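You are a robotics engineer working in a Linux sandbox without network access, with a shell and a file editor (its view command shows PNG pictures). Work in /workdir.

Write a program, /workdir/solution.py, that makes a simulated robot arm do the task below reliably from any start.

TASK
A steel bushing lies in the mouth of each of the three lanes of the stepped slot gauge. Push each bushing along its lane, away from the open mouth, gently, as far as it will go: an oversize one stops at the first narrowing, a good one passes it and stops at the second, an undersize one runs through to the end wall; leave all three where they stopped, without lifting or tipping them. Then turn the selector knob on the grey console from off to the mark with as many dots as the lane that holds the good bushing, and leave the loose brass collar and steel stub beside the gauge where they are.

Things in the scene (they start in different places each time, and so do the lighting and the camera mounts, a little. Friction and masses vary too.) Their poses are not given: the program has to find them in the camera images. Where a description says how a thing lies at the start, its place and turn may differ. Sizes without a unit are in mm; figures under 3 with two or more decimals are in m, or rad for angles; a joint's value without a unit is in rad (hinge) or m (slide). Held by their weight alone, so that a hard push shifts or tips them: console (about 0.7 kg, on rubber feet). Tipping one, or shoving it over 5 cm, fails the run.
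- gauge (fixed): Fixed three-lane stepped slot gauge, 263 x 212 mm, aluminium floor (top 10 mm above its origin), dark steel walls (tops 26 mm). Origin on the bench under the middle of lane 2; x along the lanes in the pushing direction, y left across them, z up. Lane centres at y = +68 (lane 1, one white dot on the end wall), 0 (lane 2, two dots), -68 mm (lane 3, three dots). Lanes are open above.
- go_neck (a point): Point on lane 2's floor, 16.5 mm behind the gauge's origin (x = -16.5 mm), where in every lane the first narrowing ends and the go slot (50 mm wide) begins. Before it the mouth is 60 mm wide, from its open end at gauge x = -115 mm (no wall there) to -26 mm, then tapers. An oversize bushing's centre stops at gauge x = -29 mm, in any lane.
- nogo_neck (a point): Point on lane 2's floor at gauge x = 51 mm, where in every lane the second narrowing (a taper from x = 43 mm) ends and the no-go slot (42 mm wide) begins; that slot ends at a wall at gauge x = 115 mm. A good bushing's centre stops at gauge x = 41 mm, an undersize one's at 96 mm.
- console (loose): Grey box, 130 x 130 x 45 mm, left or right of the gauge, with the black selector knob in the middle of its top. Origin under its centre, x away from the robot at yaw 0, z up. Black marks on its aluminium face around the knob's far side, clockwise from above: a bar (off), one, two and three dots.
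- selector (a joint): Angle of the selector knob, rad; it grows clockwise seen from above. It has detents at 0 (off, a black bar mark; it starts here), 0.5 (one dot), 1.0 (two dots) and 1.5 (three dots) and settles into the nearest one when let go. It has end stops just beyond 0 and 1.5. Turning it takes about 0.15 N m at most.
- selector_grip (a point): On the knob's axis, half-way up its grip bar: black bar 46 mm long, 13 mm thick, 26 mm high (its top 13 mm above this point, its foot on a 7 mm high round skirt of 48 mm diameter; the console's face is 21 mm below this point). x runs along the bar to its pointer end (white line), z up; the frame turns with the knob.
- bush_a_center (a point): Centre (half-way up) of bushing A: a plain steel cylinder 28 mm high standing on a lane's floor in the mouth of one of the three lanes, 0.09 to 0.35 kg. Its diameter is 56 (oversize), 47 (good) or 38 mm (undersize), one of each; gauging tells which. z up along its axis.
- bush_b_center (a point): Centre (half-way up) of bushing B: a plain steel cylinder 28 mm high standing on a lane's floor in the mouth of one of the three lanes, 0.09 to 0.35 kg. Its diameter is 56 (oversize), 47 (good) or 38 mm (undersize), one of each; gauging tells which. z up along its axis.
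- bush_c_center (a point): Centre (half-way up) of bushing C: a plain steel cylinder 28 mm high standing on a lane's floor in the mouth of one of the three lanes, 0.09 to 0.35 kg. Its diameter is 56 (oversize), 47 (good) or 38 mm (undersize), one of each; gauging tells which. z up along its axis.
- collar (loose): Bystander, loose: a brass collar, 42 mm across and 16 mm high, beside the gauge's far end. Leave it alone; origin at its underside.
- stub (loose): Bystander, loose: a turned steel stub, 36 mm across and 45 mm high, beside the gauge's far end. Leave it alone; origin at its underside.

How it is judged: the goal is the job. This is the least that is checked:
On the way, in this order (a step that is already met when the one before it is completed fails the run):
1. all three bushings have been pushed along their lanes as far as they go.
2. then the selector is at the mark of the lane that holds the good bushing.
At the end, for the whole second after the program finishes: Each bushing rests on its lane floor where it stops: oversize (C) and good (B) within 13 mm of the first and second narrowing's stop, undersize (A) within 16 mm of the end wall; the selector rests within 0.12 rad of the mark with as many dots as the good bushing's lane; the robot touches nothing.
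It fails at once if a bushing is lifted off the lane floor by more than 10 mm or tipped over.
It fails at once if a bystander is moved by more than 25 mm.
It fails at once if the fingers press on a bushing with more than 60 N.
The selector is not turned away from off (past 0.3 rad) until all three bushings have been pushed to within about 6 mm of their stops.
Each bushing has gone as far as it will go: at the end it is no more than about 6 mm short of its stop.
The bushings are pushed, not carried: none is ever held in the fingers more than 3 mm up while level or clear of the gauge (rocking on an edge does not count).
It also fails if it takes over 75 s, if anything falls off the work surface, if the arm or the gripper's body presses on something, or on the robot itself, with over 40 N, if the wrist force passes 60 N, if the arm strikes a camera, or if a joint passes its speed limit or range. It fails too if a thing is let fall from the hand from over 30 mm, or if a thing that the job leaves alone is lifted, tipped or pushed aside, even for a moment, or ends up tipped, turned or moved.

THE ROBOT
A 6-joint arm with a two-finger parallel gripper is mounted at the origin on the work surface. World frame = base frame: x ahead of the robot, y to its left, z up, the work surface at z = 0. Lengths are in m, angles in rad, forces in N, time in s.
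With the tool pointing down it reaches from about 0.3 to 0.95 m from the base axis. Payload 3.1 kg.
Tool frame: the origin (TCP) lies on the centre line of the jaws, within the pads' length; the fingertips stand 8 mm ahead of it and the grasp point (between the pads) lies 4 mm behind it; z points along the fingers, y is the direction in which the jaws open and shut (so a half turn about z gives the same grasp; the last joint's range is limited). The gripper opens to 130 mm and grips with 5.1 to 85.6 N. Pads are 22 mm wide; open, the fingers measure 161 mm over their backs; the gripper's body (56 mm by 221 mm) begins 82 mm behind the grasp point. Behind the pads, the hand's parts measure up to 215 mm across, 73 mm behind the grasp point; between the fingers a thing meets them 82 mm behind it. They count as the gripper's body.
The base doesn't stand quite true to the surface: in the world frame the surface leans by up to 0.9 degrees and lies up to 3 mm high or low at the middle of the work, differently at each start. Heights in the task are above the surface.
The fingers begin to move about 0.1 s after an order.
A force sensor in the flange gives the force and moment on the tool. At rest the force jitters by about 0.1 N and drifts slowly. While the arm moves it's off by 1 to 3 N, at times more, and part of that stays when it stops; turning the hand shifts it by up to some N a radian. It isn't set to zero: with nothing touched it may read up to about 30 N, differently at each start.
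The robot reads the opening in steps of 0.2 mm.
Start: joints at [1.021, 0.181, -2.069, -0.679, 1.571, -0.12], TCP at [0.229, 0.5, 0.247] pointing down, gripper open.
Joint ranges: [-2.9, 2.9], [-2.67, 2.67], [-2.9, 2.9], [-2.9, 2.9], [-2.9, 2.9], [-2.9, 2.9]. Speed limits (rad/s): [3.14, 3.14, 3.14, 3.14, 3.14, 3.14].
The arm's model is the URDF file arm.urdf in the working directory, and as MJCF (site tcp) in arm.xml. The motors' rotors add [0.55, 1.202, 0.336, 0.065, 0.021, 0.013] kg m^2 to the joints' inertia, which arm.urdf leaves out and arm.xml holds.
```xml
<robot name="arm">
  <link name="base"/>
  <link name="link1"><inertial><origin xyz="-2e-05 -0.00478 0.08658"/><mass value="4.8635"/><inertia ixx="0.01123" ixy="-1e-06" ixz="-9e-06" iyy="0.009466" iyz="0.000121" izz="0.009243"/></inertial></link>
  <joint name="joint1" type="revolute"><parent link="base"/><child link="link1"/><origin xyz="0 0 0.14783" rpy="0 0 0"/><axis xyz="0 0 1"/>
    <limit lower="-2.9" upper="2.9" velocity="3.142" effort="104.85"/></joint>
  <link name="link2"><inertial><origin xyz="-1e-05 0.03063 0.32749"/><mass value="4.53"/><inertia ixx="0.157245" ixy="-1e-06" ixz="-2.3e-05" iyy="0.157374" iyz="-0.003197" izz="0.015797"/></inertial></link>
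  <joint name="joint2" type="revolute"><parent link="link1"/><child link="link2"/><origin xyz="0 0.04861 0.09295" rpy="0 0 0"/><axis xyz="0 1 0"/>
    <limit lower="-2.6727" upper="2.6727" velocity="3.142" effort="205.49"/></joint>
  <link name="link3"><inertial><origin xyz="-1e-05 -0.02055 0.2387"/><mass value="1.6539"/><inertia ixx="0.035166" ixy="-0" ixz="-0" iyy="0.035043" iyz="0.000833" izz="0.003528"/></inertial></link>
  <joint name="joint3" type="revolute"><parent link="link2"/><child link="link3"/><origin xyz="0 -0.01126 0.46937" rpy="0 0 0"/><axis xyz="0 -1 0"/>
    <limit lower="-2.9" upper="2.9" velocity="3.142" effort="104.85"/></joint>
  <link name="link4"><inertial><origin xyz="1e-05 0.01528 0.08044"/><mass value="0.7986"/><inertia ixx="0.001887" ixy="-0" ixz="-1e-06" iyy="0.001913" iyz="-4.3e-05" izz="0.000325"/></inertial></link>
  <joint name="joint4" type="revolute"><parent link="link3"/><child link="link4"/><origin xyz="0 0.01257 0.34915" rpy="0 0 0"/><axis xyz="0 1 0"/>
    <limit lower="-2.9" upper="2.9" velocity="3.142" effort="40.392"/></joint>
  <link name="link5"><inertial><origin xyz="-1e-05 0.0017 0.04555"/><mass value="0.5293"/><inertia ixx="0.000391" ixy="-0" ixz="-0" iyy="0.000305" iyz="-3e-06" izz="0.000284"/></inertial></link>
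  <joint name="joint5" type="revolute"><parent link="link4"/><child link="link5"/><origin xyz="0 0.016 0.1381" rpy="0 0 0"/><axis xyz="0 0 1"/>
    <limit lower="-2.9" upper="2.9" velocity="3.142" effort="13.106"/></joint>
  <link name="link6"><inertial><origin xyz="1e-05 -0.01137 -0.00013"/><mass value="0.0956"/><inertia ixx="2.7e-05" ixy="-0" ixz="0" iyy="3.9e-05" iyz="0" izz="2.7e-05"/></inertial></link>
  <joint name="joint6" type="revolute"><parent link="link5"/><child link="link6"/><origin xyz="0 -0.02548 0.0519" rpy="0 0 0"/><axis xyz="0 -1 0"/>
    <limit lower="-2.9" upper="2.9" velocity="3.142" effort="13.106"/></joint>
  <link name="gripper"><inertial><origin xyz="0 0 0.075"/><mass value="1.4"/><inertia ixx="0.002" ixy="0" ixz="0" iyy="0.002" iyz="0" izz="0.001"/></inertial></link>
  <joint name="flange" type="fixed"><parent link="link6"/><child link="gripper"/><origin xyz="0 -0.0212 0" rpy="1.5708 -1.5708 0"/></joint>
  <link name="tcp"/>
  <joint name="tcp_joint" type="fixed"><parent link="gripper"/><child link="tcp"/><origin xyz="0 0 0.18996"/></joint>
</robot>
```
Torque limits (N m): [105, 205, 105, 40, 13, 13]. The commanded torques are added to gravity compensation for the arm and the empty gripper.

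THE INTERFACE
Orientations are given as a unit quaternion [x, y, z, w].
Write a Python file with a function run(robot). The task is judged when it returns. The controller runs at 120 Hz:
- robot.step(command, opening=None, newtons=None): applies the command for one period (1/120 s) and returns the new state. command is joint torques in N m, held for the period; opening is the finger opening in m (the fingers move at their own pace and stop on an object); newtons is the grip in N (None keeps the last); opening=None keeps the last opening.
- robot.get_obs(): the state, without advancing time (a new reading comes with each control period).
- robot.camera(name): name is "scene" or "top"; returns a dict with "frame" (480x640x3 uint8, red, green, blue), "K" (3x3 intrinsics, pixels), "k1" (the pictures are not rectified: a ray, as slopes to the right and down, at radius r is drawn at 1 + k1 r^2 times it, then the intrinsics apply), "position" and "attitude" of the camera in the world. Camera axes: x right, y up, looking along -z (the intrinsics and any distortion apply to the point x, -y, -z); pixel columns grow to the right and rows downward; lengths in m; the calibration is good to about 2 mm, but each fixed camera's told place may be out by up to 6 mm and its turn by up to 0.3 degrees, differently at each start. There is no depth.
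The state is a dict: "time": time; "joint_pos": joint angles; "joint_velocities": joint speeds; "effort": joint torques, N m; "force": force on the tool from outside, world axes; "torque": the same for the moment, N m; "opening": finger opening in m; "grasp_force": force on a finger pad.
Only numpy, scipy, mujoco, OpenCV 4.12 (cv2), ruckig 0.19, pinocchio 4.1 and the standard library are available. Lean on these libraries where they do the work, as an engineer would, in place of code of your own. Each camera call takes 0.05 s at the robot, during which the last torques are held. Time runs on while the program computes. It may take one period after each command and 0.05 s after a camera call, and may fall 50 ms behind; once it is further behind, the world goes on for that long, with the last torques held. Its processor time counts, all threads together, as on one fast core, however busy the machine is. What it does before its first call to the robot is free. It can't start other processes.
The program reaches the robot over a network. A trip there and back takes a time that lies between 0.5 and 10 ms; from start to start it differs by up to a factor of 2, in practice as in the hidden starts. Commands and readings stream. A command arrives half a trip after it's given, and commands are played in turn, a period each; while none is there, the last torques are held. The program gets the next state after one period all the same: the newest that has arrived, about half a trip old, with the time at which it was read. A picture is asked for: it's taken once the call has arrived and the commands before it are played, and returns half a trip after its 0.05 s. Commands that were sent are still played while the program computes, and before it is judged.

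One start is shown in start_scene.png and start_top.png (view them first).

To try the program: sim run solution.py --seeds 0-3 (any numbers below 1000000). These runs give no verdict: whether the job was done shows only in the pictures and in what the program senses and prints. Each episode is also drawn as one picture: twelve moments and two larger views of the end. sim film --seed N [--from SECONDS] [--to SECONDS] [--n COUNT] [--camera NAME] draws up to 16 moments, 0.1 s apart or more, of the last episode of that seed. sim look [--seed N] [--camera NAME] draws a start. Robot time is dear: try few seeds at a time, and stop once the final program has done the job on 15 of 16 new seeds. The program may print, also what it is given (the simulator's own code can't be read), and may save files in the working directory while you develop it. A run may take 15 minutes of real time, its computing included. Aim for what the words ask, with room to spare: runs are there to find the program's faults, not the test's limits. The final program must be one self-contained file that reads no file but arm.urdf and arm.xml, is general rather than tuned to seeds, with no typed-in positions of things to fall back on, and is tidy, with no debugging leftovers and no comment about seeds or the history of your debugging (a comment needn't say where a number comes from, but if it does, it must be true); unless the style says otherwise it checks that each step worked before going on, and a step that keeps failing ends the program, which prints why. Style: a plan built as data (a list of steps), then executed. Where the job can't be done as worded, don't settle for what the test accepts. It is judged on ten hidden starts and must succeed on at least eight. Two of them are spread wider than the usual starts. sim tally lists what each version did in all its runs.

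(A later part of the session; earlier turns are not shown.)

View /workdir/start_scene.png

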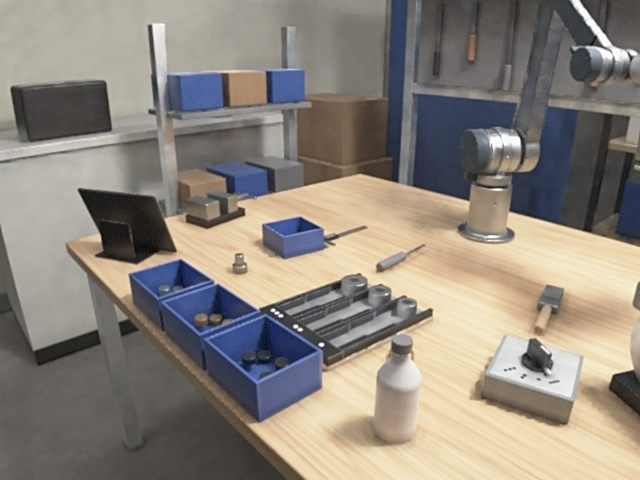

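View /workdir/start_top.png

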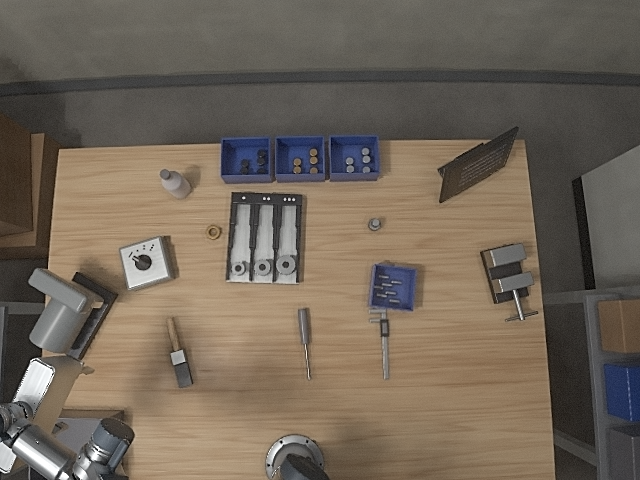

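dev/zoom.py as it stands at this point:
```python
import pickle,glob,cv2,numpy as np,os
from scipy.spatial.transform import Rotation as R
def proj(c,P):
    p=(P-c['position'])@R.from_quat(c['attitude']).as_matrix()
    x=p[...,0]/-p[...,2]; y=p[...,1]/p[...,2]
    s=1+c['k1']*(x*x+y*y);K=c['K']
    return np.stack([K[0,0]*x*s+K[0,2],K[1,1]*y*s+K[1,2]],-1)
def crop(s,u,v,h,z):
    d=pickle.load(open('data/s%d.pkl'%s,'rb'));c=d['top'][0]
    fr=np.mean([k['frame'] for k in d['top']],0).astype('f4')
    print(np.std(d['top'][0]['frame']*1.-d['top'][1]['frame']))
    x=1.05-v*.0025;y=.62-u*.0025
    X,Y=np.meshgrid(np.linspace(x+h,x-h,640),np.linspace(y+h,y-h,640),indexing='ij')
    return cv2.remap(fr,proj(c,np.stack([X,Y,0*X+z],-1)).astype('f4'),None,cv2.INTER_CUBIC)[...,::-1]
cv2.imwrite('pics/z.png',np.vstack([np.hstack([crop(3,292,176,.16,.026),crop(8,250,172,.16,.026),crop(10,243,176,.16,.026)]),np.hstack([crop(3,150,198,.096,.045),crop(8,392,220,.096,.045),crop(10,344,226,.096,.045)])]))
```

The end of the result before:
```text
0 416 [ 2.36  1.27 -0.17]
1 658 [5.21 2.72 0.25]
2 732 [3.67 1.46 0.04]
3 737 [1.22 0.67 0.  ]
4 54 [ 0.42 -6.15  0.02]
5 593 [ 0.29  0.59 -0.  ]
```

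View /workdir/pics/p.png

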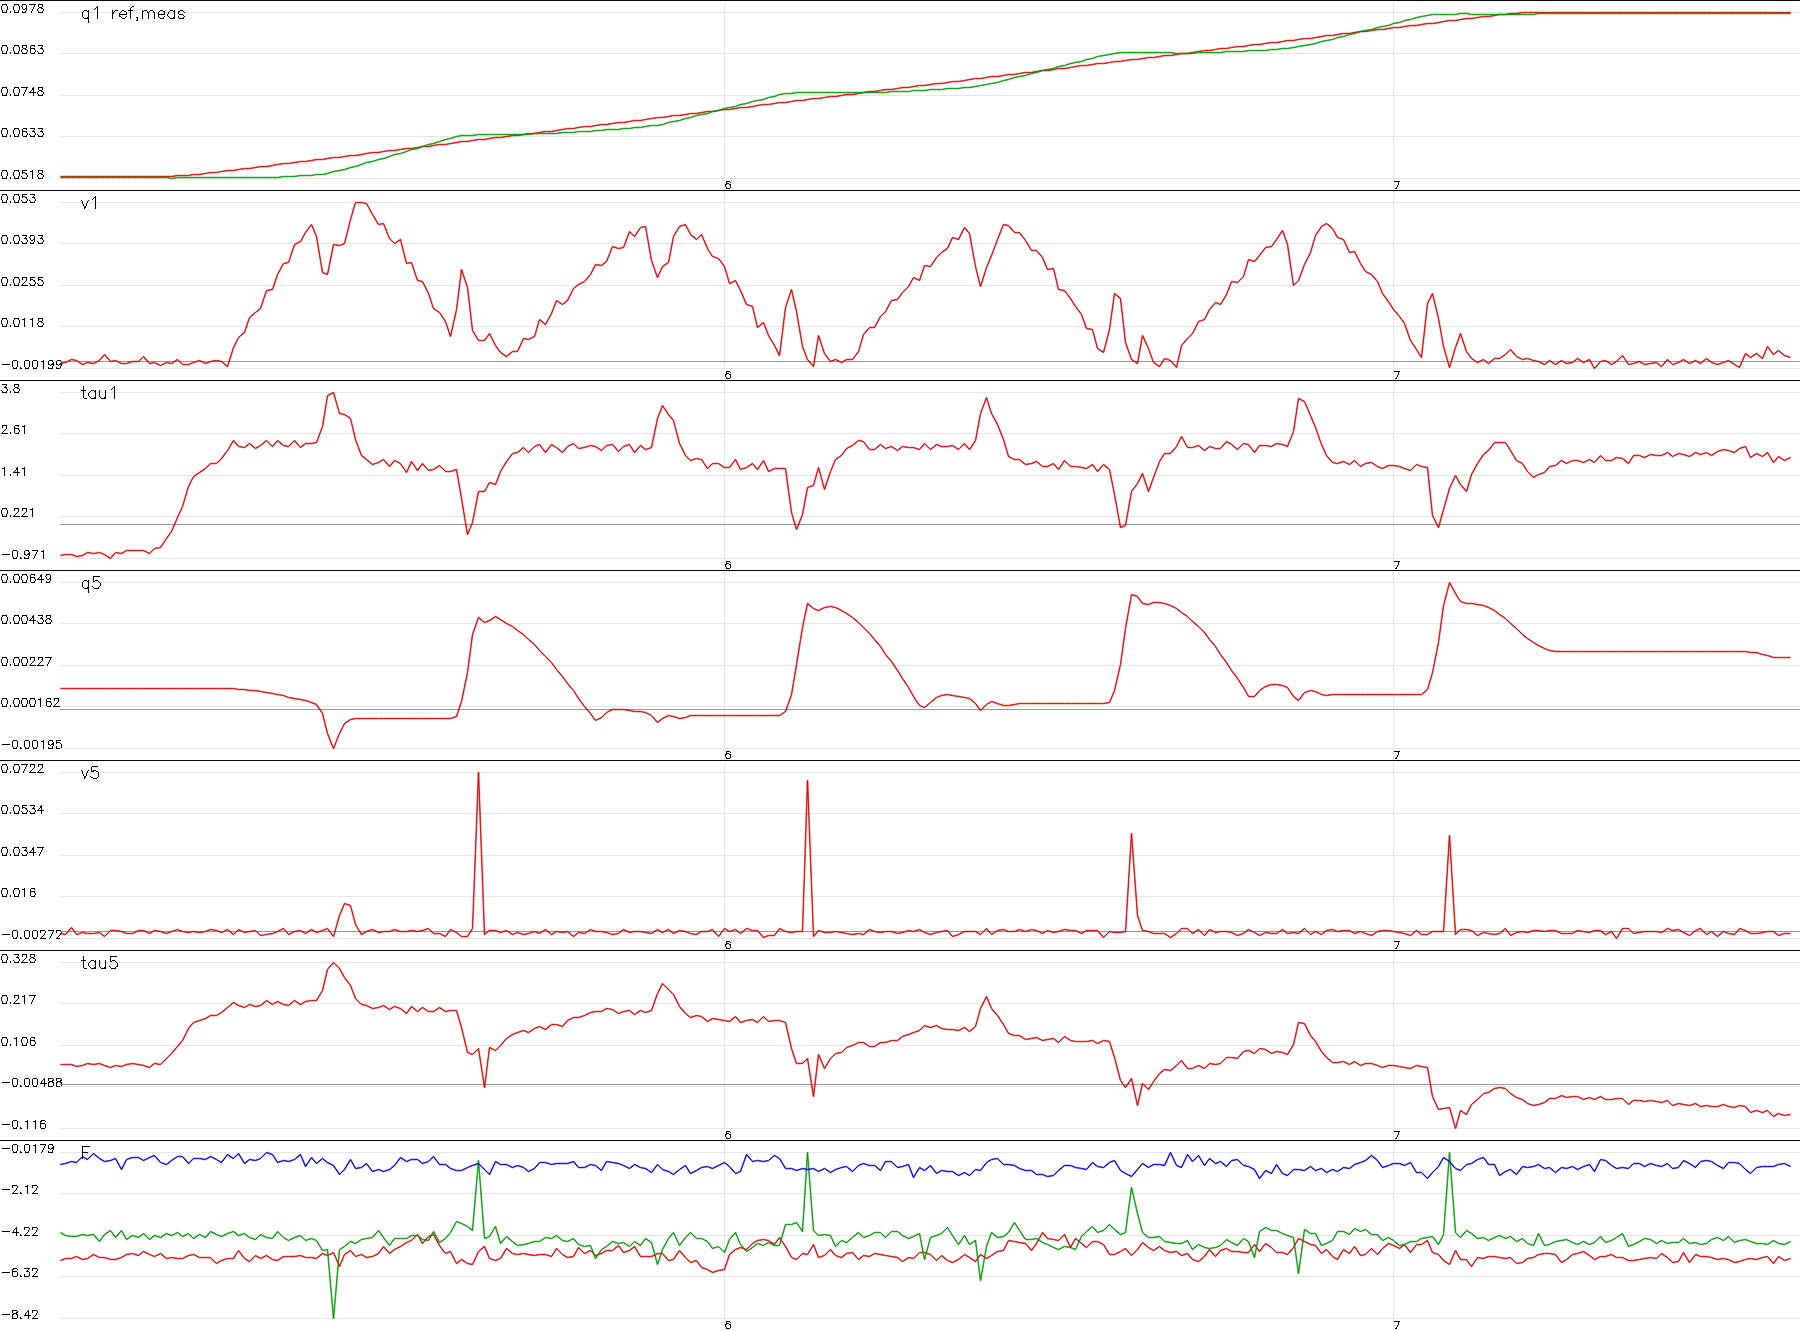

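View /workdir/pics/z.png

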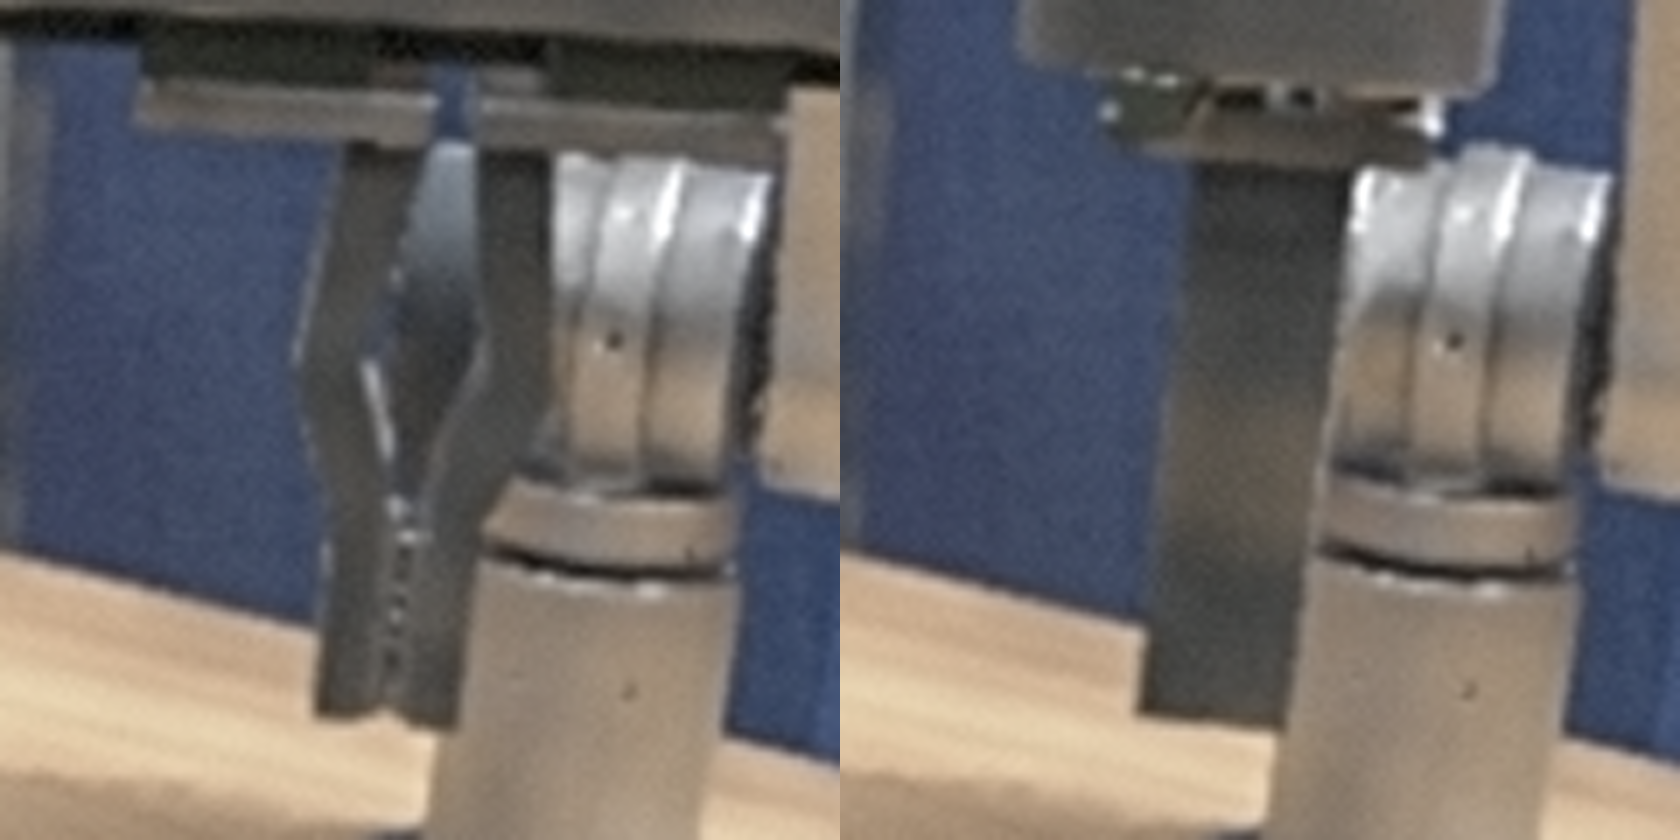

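```bash
cd /workdir; cat > solution.py <<'E'
"""Gauge three bushings in the stepped slot gauge, then dial the lane of the good one.

The top camera finds the parts, light touches on the gauge take out the camera's
calibration error, and the closed fingers push each bushing until the wrist feels it
stop. The job itself is the list of steps in build_plan(). Units: m, rad, N, s.
"""
from collections import deque
from dataclasses import dataclass
from typing import Callable, NamedTuple, Optional

import cv2
import mujoco
import numpy as np
import pinocchio as pin
from ruckig import InputParameter, Ruckig, Synchronization, Trajectory
from scipy.optimize import least_squares
from scipy.ndimage import map_coordinates
from scipy.spatial.transform import Rotation

cv2.setNumThreads(1)


class Size(NamedTuple):
    name: str
    radius: float
    stop: float  # gauge x at which the bushing's centre stops


# The gauge and the bushings, in the gauge's frame.
OVERSIZE = Size("oversize", 0.028, -0.029)
GOOD = Size("good", 0.0235, 0.041)
UNDERSIZE = Size("undersize", 0.019, 0.096)
SIZES = (OVERSIZE, GOOD, UNDERSIZE)
LANE_Y = {1: 0.068, 2: 0.0, 3: -0.068}
MOUTH_X, END_WALL_X = -0.115, 0.115
GO_SLOT_X, GO_SLOT_WIDTH = 0.018, 0.050
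LANE_PROFILE = [(MOUTH_X, 0.030), (-0.026, 0.030), (-0.0165, 0.025),
                (0.043, 0.025), (0.051, 0.021), (END_WALL_X, 0.021)]  # x, half width
FLOOR_Z, WALL_Z, BUSHING_Z = 0.010, 0.026, 0.038

# The console, in its own frame.
FACE_Z, BAR_TOP_Z, BAR_THICKNESS = 0.045, 0.079, 0.013
OFF_BEARING = 0.75  # direction of the off mark, anticlockwise from x
DETENT = 0.5

# The hand. Positions are those of the point between the fingertips.
TIP_AHEAD_OF_TCP = 0.008
FINGER_HALF_WIDTH = 0.011
PUSH_Z = FLOOR_Z + 0.006
ENTRY_Z = BUSHING_Z - 0.009  # outside the mouth, above tools that lie on the bench
HOP_Z = BUSHING_Z + 0.020
GRIP_Z = BAR_TOP_Z - 0.016
TRAVEL_Z = 0.13
TRAVEL_SPEED, NEAR_SPEED, PUSH_SPEED, TOUCH_SPEED = 0.35, 0.08, 0.04, 0.02
TOUCH_FORCE, PUSH_FORCE, COLLISION_FORCE, GRIP_FORCE = 4.5, 9.0, 22.0, 20.0

STOP_TOLERANCE = 0.004
SELECTOR_TOLERANCE = 0.12
DT = 1 / 120
DEADLINE = 72.0


class StepFailed(Exception):
    """A step did not have the result it should have."""


class Abort(Exception):
    """The job cannot go on."""


@dataclass
class Frame:
    """A level frame on the bench."""
    origin: np.ndarray
    yaw: float

    def to_world(self, points):
        return np.asarray(points) @ pin.rpy.rotate("z", self.yaw).T + self.origin

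    def to_local(self, points):
        return (np.asarray(points) - self.origin) @ pin.rpy.rotate("z", self.yaw)

    def shifted(self, offset):
        return Frame(self.origin + offset, self.yaw)

    def pose(self, x, y, z, yaw=0.0):
        """World pose (x, y, z, yaw) of a pose in this frame."""
        return np.append(self.to_world([x, y, z]), self.yaw + yaw)


# ------------------------------------------------------------------ vision

def grid(xs, ys, z):
    """Points of a level plane: rows run along x, columns along y."""
    return np.stack(np.broadcast_arrays(xs[:, None], ys[None, :], z), axis=-1)


def span(half, step):
    count = round(half / step)
    return np.arange(-count, count + 1) * step


class Picture:
    """A grey picture, averaged over a few shots, that is read at world points."""

    def __init__(self, shots):
        self.grey = np.mean([shot["frame"] for shot in shots], axis=(0, 3), dtype=np.float32)
        self.camera = shots[0]
        self.axes = Rotation.from_quat(self.camera["attitude"]).as_matrix() * [1, -1, -1]

    def at(self, points):
        rays = (points - self.camera["position"]) @ self.axes
        u, v = rays[..., 0] / rays[..., 2], rays[..., 1] / rays[..., 2]
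        warp = 1 + self.camera["k1"] * (u * u + v * v)
        K = self.camera["K"]
        pixels = [K[1, 1] * v * warp + K[1, 2], K[0, 0] * u * warp + K[0, 2]]
        return map_coordinates(self.grey, pixels, order=1, mode="nearest")


class Drawing:
    """The top view of a part, in shades from 0 to 1, that is matched with a picture."""
    PIXEL, COARSE, FINE = 0.0005, 0.005, 0.002
    BENCH_SHADE, CAMERA_BLUR = 0.5, 0.0014

    def __init__(self, name, height, half_size):
        self.name, self.height, self.half_size = name, height, half_size
        self.canvas = np.full((len(span(half_size, self.PIXEL)),) * 2, self.BENCH_SHADE, np.float32)

    def _pixels(self, points):
        return (np.asarray(points)[..., :2] + self.half_size) / self.PIXEL

    def polygon(self, corners, shade):
        cv2.fillPoly(self.canvas, [np.rint(self._pixels(corners)[:, ::-1]).astype(np.int32)], shade)

    def box(self, x0, x1, half_width, shade, bearing=0.0):
        corners = [(x0, -half_width, 0), (x1, -half_width, 0), (x1, half_width, 0), (x0, half_width, 0)]
        self.polygon(Frame(np.zeros(3), bearing).to_world(corners), shade)

    def disc(self, x, y, radius, shade):
        row, column = np.rint(self._pixels([x, y])).astype(int).tolist()
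        cv2.circle(self.canvas, (column, row), round(radius / self.PIXEL), shade, -1)

    def finish(self, use_in_fit):
        """Prepare the turned copies for the search and the points for the fine fit."""
        self.canvas = cv2.GaussianBlur(self.canvas, (0, 0), self.CAMERA_BLUR / self.PIXEL)
        coarse, fine = span(self.half_size, self.COARSE), span(self.half_size, self.FINE)
        self.turned = [(yaw, self._at(Frame(np.zeros(3), yaw).to_local(grid(coarse, coarse, 0))))
                       for yaw in span(1.0, 0.05)]
        points = grid(fine, fine, self.height).reshape(-1, 3)
        self.points = points[use_in_fit(points[:, 0], points[:, 1])]
        self.shades = self._at(self.points)
        return self

    def _at(self, points):
        return map_coordinates(self.canvas, np.moveaxis(self._pixels(points), -1, 0),
                               order=1, cval=self.BENCH_SHADE)

    def find(self, picture):
        """Search the bench within the arm's reach for the part; return its frame."""
        bench = grid(np.arange(0.18, 0.98, self.COARSE), span(0.62, self.COARSE), self.height)
        view = picture.at(bench)
        matches = []
        for yaw, template in self.turned:
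            _, score, _, (column, row) = cv2.minMaxLoc(cv2.matchTemplate(view, template, cv2.TM_CCOEFF_NORMED))
            middle = len(template) // 2
            matches.append((score, Frame(bench[row + middle, column + middle] * [1, 1, 0], yaw)))
        return self.fit(picture, max(matches, key=lambda match: match[0])[1])

    def fit(self, picture, guess):
        """Refine the part's frame, together with the picture's contrast and brightness."""
        def frame(p):
            return Frame(np.array([p[0], p[1], 0.0]), p[2])

        def seen(p):
            return picture.at(frame(p).to_world(self.points))

        start = [*guess.origin[:2], guess.yaw]
        start += list(np.polyfit(self.shades, seen(start), 1))
        best = least_squares(lambda p: seen(p) - p[3] * self.shades - p[4], start, loss="soft_l1",
                             f_scale=15, x_scale=[0.001, 0.001, 0.01, 10, 10], ftol=1e-5, max_nfev=25).x
        likeness = np.corrcoef(seen(best), self.shades)[0, 1]
        if not likeness > 0.55:
            raise StepFailed(f"the {self.name} is not in the picture (best likeness {likeness:.2f})")
        return frame(best)


def draw_gauge():
    drawing = Drawing("gauge", WALL_Z, 0.16)
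    drawing.box(MOUTH_X, 0.148, 0.106, 0.2)
    for lane, y in LANE_Y.items():
        drawing.polygon([(x, y + half) for x, half in LANE_PROFILE]
                        + [(x, y - half) for x, half in reversed(LANE_PROFILE)], 0.52)
        for dot in range(lane):
            drawing.disc(0.1315, y + 0.0135 * (dot - (lane - 1) / 2), 0.0048, 0.9)
    return drawing.finish(lambda x, y: (x > MOUTH_X + 0.005) & (x < 0.154) & (abs(y) < 0.112))


def draw_console():
    drawing = Drawing("console", FACE_Z, 0.07)
    drawing.box(-0.065, 0.065, 0.065, 0.4)
    drawing.box(-0.060, 0.060, 0.060, 0.7)
    drawing.disc(0, 0, 0.024, 0.15)
    drawing.box(0.044, 0.048, 0.009, 0.15, OFF_BEARING)
    for mark in LANE_Y:
        bearing = OFF_BEARING - mark * DETENT
        for radius in 0.040 + 0.008 * np.arange(mark):
            drawing.disc(radius * np.cos(bearing), radius * np.sin(bearing), 0.0028, 0.15)
    # The knob stands above the face, so it is left out of the fine fit.
    return drawing.finish(lambda x, y: (np.hypot(x, y) > 0.034) & (np.maximum(abs(x), abs(y)) < 0.065))


def find_bushing(picture, gauge, lane):
    """Gauge x of a lane's bushing, whose top shows a dark centre in a light ring."""
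    centres = grid(span(END_WALL_X, 0.001), LANE_Y[lane] + span(0.012, 0.001), BUSHING_Z)
    angles = np.linspace(0, 2 * np.pi, 16, endpoint=False)
    spokes = np.c_[np.cos(angles), np.sin(angles), np.zeros_like(angles)]
    inner, outer = (picture.at(gauge.to_world(centres[:, :, None] + radius * spokes))
                    for radius in (0.007, 0.013))
    contrast = (outer - inner) / (outer + inner + 1)
    score = contrast.mean(axis=2) - contrast.std(axis=2)
    if score.max() < 0.1:
        raise StepFailed(f"no bushing is visible in lane {lane}")
    return centres[np.unravel_index(score.argmax(), score.shape)][0]


def read_selector(picture, console):
    """The selector's angle, from the white line on the black grip bar."""
    angles = np.arange(-0.3, 3 * DETENT + 0.3, 0.02)
    strips = grid(np.arange(0.004, 0.020, 0.001), np.array([-0.0045, 0.0, 0.0045]), BAR_TOP_Z)
    scores = []
    for angle in angles:
        knob = Frame(console.origin, console.yaw + OFF_BEARING - angle)
        right, line, left = picture.at(knob.to_world(strips)).T
        scores.append(np.mean(line - np.maximum(left, right)))
    if max(scores) < 25:
        raise StepFailed("the selector's pointer is not visible")
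    return angles[np.argmax(scores)]


# ------------------------------------------------------------------ motion

class Arm:
    """Straight-line moves of the downward-pointing hand. A pose is (x, y, z, yaw)."""
    STIFFNESS = np.array([800, 2000, 800, 150, 40, 20.0])
    DAMPING = np.array([50, 90, 28, 5, 1.6, 0.7])
    INTEGRAL_RATE = 3.0
    DRY_FRICTION = np.array([1.6, 4.5, 3.0, 1.05, 0.25, 0.26])
    VISCOUS_FRICTION = np.array([1.5, 2.5, 1.4, 0.6, 0.5, 0.5])

    def __init__(self, robot):
        self.model = mujoco.MjModel.from_xml_path("arm.xml")
        self.model.opt.gravity[:] = 0  # the robot compensates for gravity itself
        self.data = mujoco.MjData(self.model)
        self.robot = robot
        self.state = robot.get_obs()
        self.forces = deque([self.state["force"]], maxlen=18)
        self.opening = self.state["opening"]
        self.integral = np.zeros(6)
        self._restart(self.pose())

    def _kinematics(self, joints):
        self.data.qpos[:] = joints
        mujoco.mj_kinematics(self.model, self.data)
        mujoco.mj_comPos(self.model, self.data)
        tcp = self.data.site("tcp")
        axes = tcp.xmat.reshape(3, 3).copy()
        tip = tcp.xpos + TIP_AHEAD_OF_TCP * axes[:, 2]
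        jacobian = np.zeros((6, 6))
        mujoco.mj_jac(self.model, self.data, jacobian[:3], jacobian[3:], tip, self.model.body("gripper").id)
        return tip, axes, jacobian

    def _solve(self, pose, joints):
        """Joint angles for a pose that lies close to the given joint angles."""
        wanted = pin.rpy.rpyToMatrix(np.pi, 0, pose[3])
        for _ in range(2):
            tip, axes, jacobian = self._kinematics(joints)
            joints = joints + np.linalg.solve(jacobian, np.append(pose[:3] - tip, pin.log3(wanted @ axes.T)))
        return joints

    def _restart(self, pose):
        """Put the reference at rest at a pose near the hand."""
        self.goal = pose
        self.joints = self._solve(pose, self.state["joint_pos"])
        self.speeds = np.zeros(6)

    def pose(self):
        tip, axes, _ = self._kinematics(self.state["joint_pos"])
        return np.append(tip, np.arctan2(axes[1, 0], axes[0, 0]))

    def force(self):
        """The wrist force; the median drops the clicks of the gears' backlash."""
        return np.median(list(self.forces)[-5:], axis=0)

    def track(self, pose):
        """Follow the reference to `pose` for one control period."""
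        joints = self._solve(pose, self.joints)
        speeds = (joints - self.joints) / DT
        if np.any(abs(joints) > self.model.jnt_range[:, 1] - 0.05) or np.any(abs(speeds) > 2.6):
            raise Abort("the move is out of the arm's reach")
        if self.state["time"] > DEADLINE:
            raise Abort("time has run out")
        self.data.qvel[:] = speeds
        self.data.qacc[:] = np.clip((speeds - self.speeds) / DT, -8, 8)
        mujoco.mj_inverse(self.model, self.data)
        spring = self.STIFFNESS * (self.joints - self.state["joint_pos"])
        self.integral = np.clip(self.integral + self.INTEGRAL_RATE * DT * spring,
                                -self.DRY_FRICTION, self.DRY_FRICTION)
        torques = (self.data.qfrc_inverse + spring + self.integral
                   + self.DAMPING * (self.speeds - self.state["joint_velocities"])
                   + self.DRY_FRICTION * np.tanh(speeds / 0.004) + self.VISCOUS_FRICTION * speeds)
        self.goal, self.joints, self.speeds = pose, joints, speeds
        self.state = self.robot.step(torques, self.opening, GRIP_FORCE)
        self.forces.append(self.state["force"])

    def hold(self, seconds):
        for _ in range(round(seconds / DT)):
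            self.track(self.goal)

    def rest(self):
        """Leave the arm to gravity compensation and its joints' friction."""
        self.integral[:] = 0
        self.state = self.robot.step(np.zeros(6))

    def tare(self):
        """Stand still and return what the force sensor reads."""
        self.hold(self.forces.maxlen * DT)
        return np.median(self.forces, axis=0)

    def path(self, target, speed, turn_rate=1.5):
        """The poses, one per period, of a jerk-limited straight move to `target`."""
        request = InputParameter(4)
        request.current_position, request.target_position = self.goal, target
        request.max_velocity = [speed] * 3 + [turn_rate]
        request.max_acceleration = [min(0.9, 10 * speed)] * 3 + [4.0]
        request.max_jerk = [7.0] * 3 + [30.0]
        request.synchronization = Synchronization.Phase
        trajectory = Trajectory(4)
        Ruckig(4).calculate(request, trajectory)
        for time in np.arange(DT, trajectory.duration + DT, DT):
            yield np.array(trajectory.at_time(min(time, trajectory.duration))[0])

    def move(self, target, speed=TRAVEL_SPEED):
        """Move through free space."""
        recent = deque([self.force()], maxlen=40)  # the sensor's zero wanders as the hand turns
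        for pose in self.path(target, speed):
            self.track(pose)
            recent.append(self.force())
            if np.linalg.norm(recent[-1] - recent[0]) > COLLISION_FORCE:
                self._restart(self.pose())
                self.hold(0.2)
                raise StepFailed("the hand met an obstacle")

    def feel(self, target, speed, limit):
        """Move until a force of `limit` resists; return the fingertips' place then, or None."""
        zero = self.tare()
        direction = (target - self.goal)[:3]
        direction /= np.linalg.norm(direction)
        for pose in self.path(target, speed):
            self.track(pose)
            if (zero - self.force()) @ direction > limit:
                contact = self.pose()[:3]
                lag = (pose[:3] - contact) @ direction
                self._restart(pose - np.append(lag * direction, 0))
                self.integral[:] = 0
                return contact
        return None

    def rise(self, height):
        if self.goal[2] < height:
            self.move(np.array([*self.goal[:2], height, self.goal[3]]))


class Yielding:
    """Lets the hand give way to sideways forces, so that it settles on the knob's axis.

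    The force sensor's zero turns with the hand; it is worked out from two (yaw, reading)
    pairs taken in free air, with level vectors written as complex numbers.
    """
    GAIN, DEAD_BAND, MAX_SHIFT = 0.003, 1.0, 0.012

    def __init__(self, arm, tares):
        self.arm = arm
        self.zero = np.linalg.solve([[np.exp(1j * yaw), 1] for yaw, _ in tares],
                                    [complex(*force[:2]) for _, force in tares])
        self.shift = self.velocity = 0j

    def track(self, pose):
        force = complex(*self.arm.force()[:2]) - self.zero @ [np.exp(1j * pose[3]), 1]
        wanted = self.GAIN * force * (1 - self.DEAD_BAND / max(abs(force), self.DEAD_BAND))
        self.velocity += 0.3 * (wanted - self.velocity)
        self.shift += self.velocity * DT
        self.shift *= self.MAX_SHIFT / max(abs(self.shift), self.MAX_SHIFT)
        self.arm.track(pose + [self.shift.real, self.shift.imag, 0, 0])


# ------------------------------------------------------------------ the job

class Job:
    """The actions that the plan is made of, and what they have found out so far."""

    def __init__(self, robot):
        self.gauge_drawing, self.console_drawing = draw_gauge(), draw_console()
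        self.robot = robot
        self.arm = Arm(robot)
        self.seen_gauge = self.seen_console = None  # frames according to the camera
        self.correction = np.zeros(3)  # from the camera's positions to the arm's
        self.rear = {}  # lane: gauge x behind which the lane is known to be free
        self.size = {}  # lane: the size that its bushing gauged as
        self.doubtful = []  # lanes to push once more
        self.good_lane = None
        self.selector = None

    @property
    def gauge(self):
        return self.seen_gauge.shifted(self.correction)

    @property
    def console(self):
        return self.seen_console.shifted(self.correction)

    def look(self):
        self.arm.rest()
        return Picture([self.robot.camera("top") for _ in range(3)])

    def look_at(self, part, towards):
        """Swing the arm out of the view of one part, to the side of another, and look."""
        bearing, other = (np.arctan2(frame.origin[1], frame.origin[0]) for frame in (part, towards))
        aside = Frame(np.zeros(3), bearing + np.copysign(0.62, other - bearing))
        self.arm.rise(TRAVEL_Z)
        self.arm.move(aside.pose(0.47, 0, TRAVEL_Z + 0.03))
        self.arm.hold(0.15)
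        return self.look()

    def survey(self):
        picture = self.look()
        self.seen_gauge = self.gauge_drawing.find(picture)
        self.seen_console = self.console_drawing.find(picture)
        for lane in LANE_Y:
            self.rear[lane] = find_bushing(picture, self.seen_gauge, lane) - OVERSIZE.radius
        self.selector = read_selector(picture, self.seen_console)
        if abs(self.selector) > DETENT / 2:
            raise StepFailed(f"the selector reads {self.selector:.2f} rad, not off")

    def touch(self, what, x, y, z):
        """Feel towards a point of the gauge; return the contact in the gauge's frame."""
        contact = self.arm.feel(self.gauge.pose(x, y, z), TOUCH_SPEED, TOUCH_FORCE)
        if contact is None:
            raise StepFailed(f"the fingers did not meet {what}")
        return self.gauge.to_local(contact)

    def touch_off(self):
        """Touch the floor, both sides and the end of lane 2 to correct the camera."""
        arm, gauge, x = self.arm, self.gauge, GO_SLOT_X
        arm.opening = 0.0
        arm.move(gauge.pose(x, 0, TRAVEL_Z))
        if arm.state["opening"] > 0.003:
            raise StepFailed("the fingers did not close")
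        arm.move(gauge.pose(x, 0, WALL_Z + 0.010))
        dz = self.touch("the lane's floor", x, 0, FLOOR_Z - 0.012)[2] - FLOOR_Z
        if abs(dz) > 0.009:
            raise StepFailed(f"the lane's floor felt {dz * 1000:+.0f} mm from its height")
        z = PUSH_Z + dz
        sides = []
        for side in (1, -1):
            arm.move(gauge.pose(x, 0, z), NEAR_SPEED)
            sides.append(self.touch("the lane's side", x, side * 0.035, z)[1])
        dy, play = np.mean(sides), sides[0] - sides[1]
        arm.move(gauge.pose(x, dy, z), NEAR_SPEED)
        if abs(play - (GO_SLOT_WIDTH - 2 * FINGER_HALF_WIDTH)) > 0.006:
            raise StepFailed(f"the fingers have {play * 1000:.0f} mm of play, which does not fit the go slot")
        wall = END_WALL_X - FINGER_HALF_WIDTH
        arm.move(gauge.pose(wall - 0.022, dy, z), NEAR_SPEED)
        dx = self.touch("the end wall", wall + 0.022, dy, z)[0] - wall
        arm.move(gauge.pose(wall + dx - 0.006, dy, z), NEAR_SPEED)
        if abs(dx) > 0.018:
            raise StepFailed(f"the end wall felt {dx * 1000:+.0f} mm from where it was seen")
        self.correction = gauge.to_world([dx, dy, dz]) - self.seen_gauge.origin

    def glide(self, x, y, z, speed):
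        """Move to a point of the gauge, expecting no more resistance than a sliding bushing."""
        if self.arm.feel(self.gauge.pose(x, y, z), speed, PUSH_FORCE) is not None:
            raise StepFailed("the fingers were blocked on their way into the lane")

    def push(self, lane):
        """Push a lane's bushing until it stops, and tell its size from where that is."""
        arm, gauge, y = self.arm, self.gauge, LANE_Y[lane]
        x = self.rear[lane] - FINGER_HALF_WIDTH - 0.006
        inside = MOUTH_X + FINGER_HALF_WIDTH
        arm.rise(gauge.origin[2] + HOP_Z)
        arm.move(gauge.pose(x, y, HOP_Z))
        if x < inside:
            # The fingers go down to the floor only once they are over the gauge.
            self.glide(x, y, ENTRY_Z, NEAR_SPEED)
            self.glide(inside + 0.004, y, ENTRY_Z, PUSH_SPEED)
            x = inside
            arm.move(gauge.pose(x, y, ENTRY_Z), NEAR_SPEED)
        self.glide(x, y, PUSH_Z, NEAR_SPEED)
        contact = arm.feel(gauge.pose(UNDERSIZE.stop - FINGER_HALF_WIDTH, y, PUSH_Z), PUSH_SPEED, PUSH_FORCE)
        x = gauge.to_local(arm.goal[:3])[0]
        arm.move(gauge.pose(x - 0.007, y, PUSH_Z), NEAR_SPEED)
        if contact is None:
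            raise StepFailed(f"nothing stopped the fingers in lane {lane}")
        rear = self.rear[lane] = x + FINGER_HALF_WIDTH
        size = min(SIZES, key=lambda size: abs(rear + size.radius - size.stop))
        miss = rear + size.radius - size.stop
        if abs(miss) > STOP_TOLERANCE:
            raise StepFailed(f"the bushing stuck {miss * 1000:+.0f} mm from the nearest stop")
        self.size[lane] = size
        print(f"lane {lane}: {size.name}, felt {miss * 1000:+.1f} mm from its stop")

    def confirm_gauging(self):
        """Check with the camera that there is one bushing at each of the three stops."""
        self.doubtful = []
        picture = self.look_at(self.gauge, towards=self.console)
        sizes = list(self.size.values())
        for lane, size in self.size.items():
            centre = find_bushing(picture, self.seen_gauge, lane)
            print(f"lane {lane}: seen {(centre - size.stop) * 1000:+.0f} mm from its stop")
            if abs(centre - size.stop) > STOP_TOLERANCE or sizes.count(size) > 1:
                self.rear[lane] = centre - OVERSIZE.radius
                self.doubtful.append(lane)
        if self.doubtful:
            raise StepFailed(f"the bushings in lanes {self.doubtful} are not each at a stop of their own")
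        self.good_lane = next(lane for lane, size in self.size.items() if size is GOOD)

    def push_doubtful(self):
        for lane in self.doubtful:
            self.arm.rise(TRAVEL_Z)
            self.arm.move(self.gauge.pose(self.rear[lane], LANE_Y[lane], TRAVEL_Z))
            self.push(lane)

    def turn_selector(self):
        """Grip the knob's bar, turn it to the good lane's mark and let go."""
        arm, console = self.arm, self.console
        mark = round(self.selector / DETENT)
        if mark == self.good_lane:
            return
        start, end = OFF_BEARING - mark * DETENT, OFF_BEARING - self.good_lane * DETENT
        wide = arm.opening = BAR_THICKNESS + 0.024
        tares = []
        for bearing, height in ((end, TRAVEL_Z), (start, BAR_TOP_Z + 0.015)):
            arm.move(console.pose(0, 0, height, bearing))
            tares.append((arm.goal[3], arm.tare()))
        grip = console.pose(0, 0, GRIP_Z, start)
        if arm.feel(grip, PUSH_SPEED, TOUCH_FORCE) is not None:
            raise StepFailed("the fingers landed on the knob")
        hand = Yielding(arm, tares)
        turn = list(arm.path(console.pose(0, 0, GRIP_Z, end), PUSH_SPEED, turn_rate=0.6))
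        for arm.opening in np.linspace(wide - 0.008, 0.0, round(1.4 / DT)):
            hand.track(grip)
        held = arm.state["opening"]
        gripped = abs(held - BAR_THICKNESS) < 0.004
        if gripped:
            for pose in turn + [turn[-1]] * round(0.25 / DT):
                hand.track(pose)
        arm.opening = wide
        arm.hold(0.5)
        if arm.state["opening"] < wide - 0.008:
            raise Abort("the fingers did not let go of the knob")
        if not gripped:
            raise StepFailed(f"the fingers closed to {held * 1000:.0f} mm, not on the knob's bar")

    def confirm_selector(self):
        picture = self.look_at(self.console, towards=self.gauge)
        self.seen_console = self.console_drawing.find(picture)
        self.selector = read_selector(picture, self.seen_console)
        print(f"selector: seen at {self.selector:.2f} rad for lane {self.good_lane}")
        if abs(self.selector - self.good_lane * DETENT) > SELECTOR_TOLERANCE:
            raise StepFailed(f"the selector is not at mark {self.good_lane}")


class Step(NamedTuple):
    name: str
    action: Callable  # raises StepFailed unless it worked
    arguments: tuple = ()
    remedy: Optional[Callable] = None  # done before each further attempt
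    attempts: int = 3


def build_plan(job):
    return [
        Step("find the parts", job.survey),
        Step("touch off the gauge", job.touch_off),
        *(Step(f"push the bushing in lane {lane}", job.push, (lane,)) for lane in LANE_Y),
        Step("confirm the gauging", job.confirm_gauging, remedy=job.push_doubtful),
        Step("turn the selector", job.turn_selector),
        Step("confirm the selector", job.confirm_selector, remedy=job.turn_selector),
    ]


def execute(step, arm):
    for attempt in range(step.attempts):
        try:
            if attempt and step.remedy:
                step.remedy()
            step.action(*step.arguments)
            return
        except StepFailed as failure:
            reason = str(failure)
            print(f"{step.name}: attempt {attempt + 1} failed: {reason}")
            arm.rise(TRAVEL_Z)
    raise Abort(f"it failed {step.attempts} times, last because {reason}")


def run(robot):
    job = Job(robot)
    for step in build_plan(job):
        try:
            execute(step, job.arm)
        except (Abort, StepFailed) as reason:
            print(f"stopped at '{step.name}': {reason}")
            break
    else:
        print(f"done: the good bushing is in lane {job.good_lane}")
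    job.arm.rest()
E
sed -i 's/axis=(0, 3), dtype=np.float32)/axis=(0, 3))/; s/view = picture.at(bench)$/view = picture.at(bench).astype(np.float32)/' solution.py
cat > dev/vis.py <<'E'
import sys,pickle,time; sys.path.insert(0,'.')
from solution import *
import solution
g,c=draw_gauge(),draw_console();G=[];C=[]
def like(dr,p,f): return np.corrcoef(p.at(f.to_world(dr.points)),dr.shades)[0,1]
for s in range(16):
    d=pickle.load(open(f'data/s{s}.pkl','rb'));t=time.process_time();p=Picture(d['top'])
    try:
        fg=g.find(p);fc=c.find(p);b=[find_bushing(p,fg,l) for l in LANE_Y];a=read_selector(p,fc)
    except StepFailed as e: print(s,e);continue
    print(s,fg.origin[:2].round(4),round(fg.yaw,3),'%.2f'%like(g,p,fg),fc.origin[:2].round(4),round(fc.yaw,3),'%.2f'%like(c,p,fc),np.round(b,3),round(a,2),'%.2fs'%(time.process_time()-t))
    G.append(p.at(fg.to_world(grid(span(.16,.0005),span(.16,.0005),WALL_Z))));C.append(p.at(fc.to_world(grid(span(.07,.0005),span(.07,.0005),FACE_Z))))
def row(m,dr):
    m=np.mean(m,0);k=dr.canvas*255
    return np.hstack([cv2.resize(np.dstack(x)[::-1,::-1].astype('u1'),(641,641)) for x in([m]*3,[k]*3,[m,m,k])])
cv2.imwrite('pics/z.png',np.vstack([row(G,g),row(C,c)]))
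E
python dev/vis.py
```

View /workdir/pics/z.png

```text
0 [ 0.5677 -0.0692] -0.176 0.83 [ 0.5225 -0.3259] -0.046 0.91 [-0.073 -0.075 -0.041] -0.02 0.60s
1 [0.5123 0.0955] 0.227 0.75 [0.408  0.3436] -0.124 0.73 [-0.076 -0.069 -0.075] 0.06 0.67s
2 the console is not in the picture (best likeness 0.54)
3 [ 0.5956 -0.1095] 0.044 0.78 [0.5527 0.2414] -0.296 0.83 [-0.082 -0.066 -0.074] -0.02 0.67s
4 [ 0.5686 -0.0354] -0.214 0.87 [0.5215 0.2598] 0.124 0.88 [-0.068 -0.062 -0.073] -0.02 0.49s
5 [ 0.6084 -0.0264] -0.108 0.83 [ 0.4979 -0.3543] 0.018 0.83 [-0.081 -0.077 -0.073] 0.08 0.49s
6 [0.6154 0.1671] -0.121 0.85 [ 0.5436 -0.2046] 0.226 0.93 [-0.049 -0.073 -0.068] 0.0 0.53s
7 [0.6037 0.071 ] -0.143 0.67 [0.543 0.354] -0.198 0.79 [-0.072 -0.059 -0.036] -0.06 0.69s
8 [ 0.6018 -0.0051] 0.063 0.81 [ 0.4955 -0.3542] 0.015 0.86 [-0.081 -0.041 -0.071] 0.06 0.58s
9 [0.5294 0.0432] 0.141 0.80 [0.4619 0.3725] -0.132 0.89 [-0.065 -0.06  -0.083] 0.06 0.63s
10 [0.5933 0.0211] -0.178 0.81 [ 0.481  -0.2343] 0.207 0.91 [-0.071 -0.041 -0.07 ] 0.0 0.59s
11 [ 0.519  -0.0986] -0.235 0.85 [0.4905 0.2118] -0.168 0.90 [-0.08  -0.06  -0.078] -0.04 0.46s
12 [0.6209 0.0854] -0.165 0.78 [0.5994 0.3302] 0.11 0.86 [-0.067 -0.063 -0.082] -0.1 0.67s
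13 [ 0.5894 -0.0754] -0.114 0.79 [ 0.5478 -0.4253] 0.156 0.83 [-0.082 -0.062 -0.083] 0.08 0.48s
14 [ 0.5527 -0.0192] 0.183 0.74 [ 0.4722 -0.317 ] 0.238 0.73 [-0.069 -0.054 -0.068] -0.06 0.59s
15 [0.5564 0.0941] -0.223 0.76 [ 0.4721 -0.2347] 0.246 0.85 [-0.065 -0.047 -0.071] -0.02 0.76s
```

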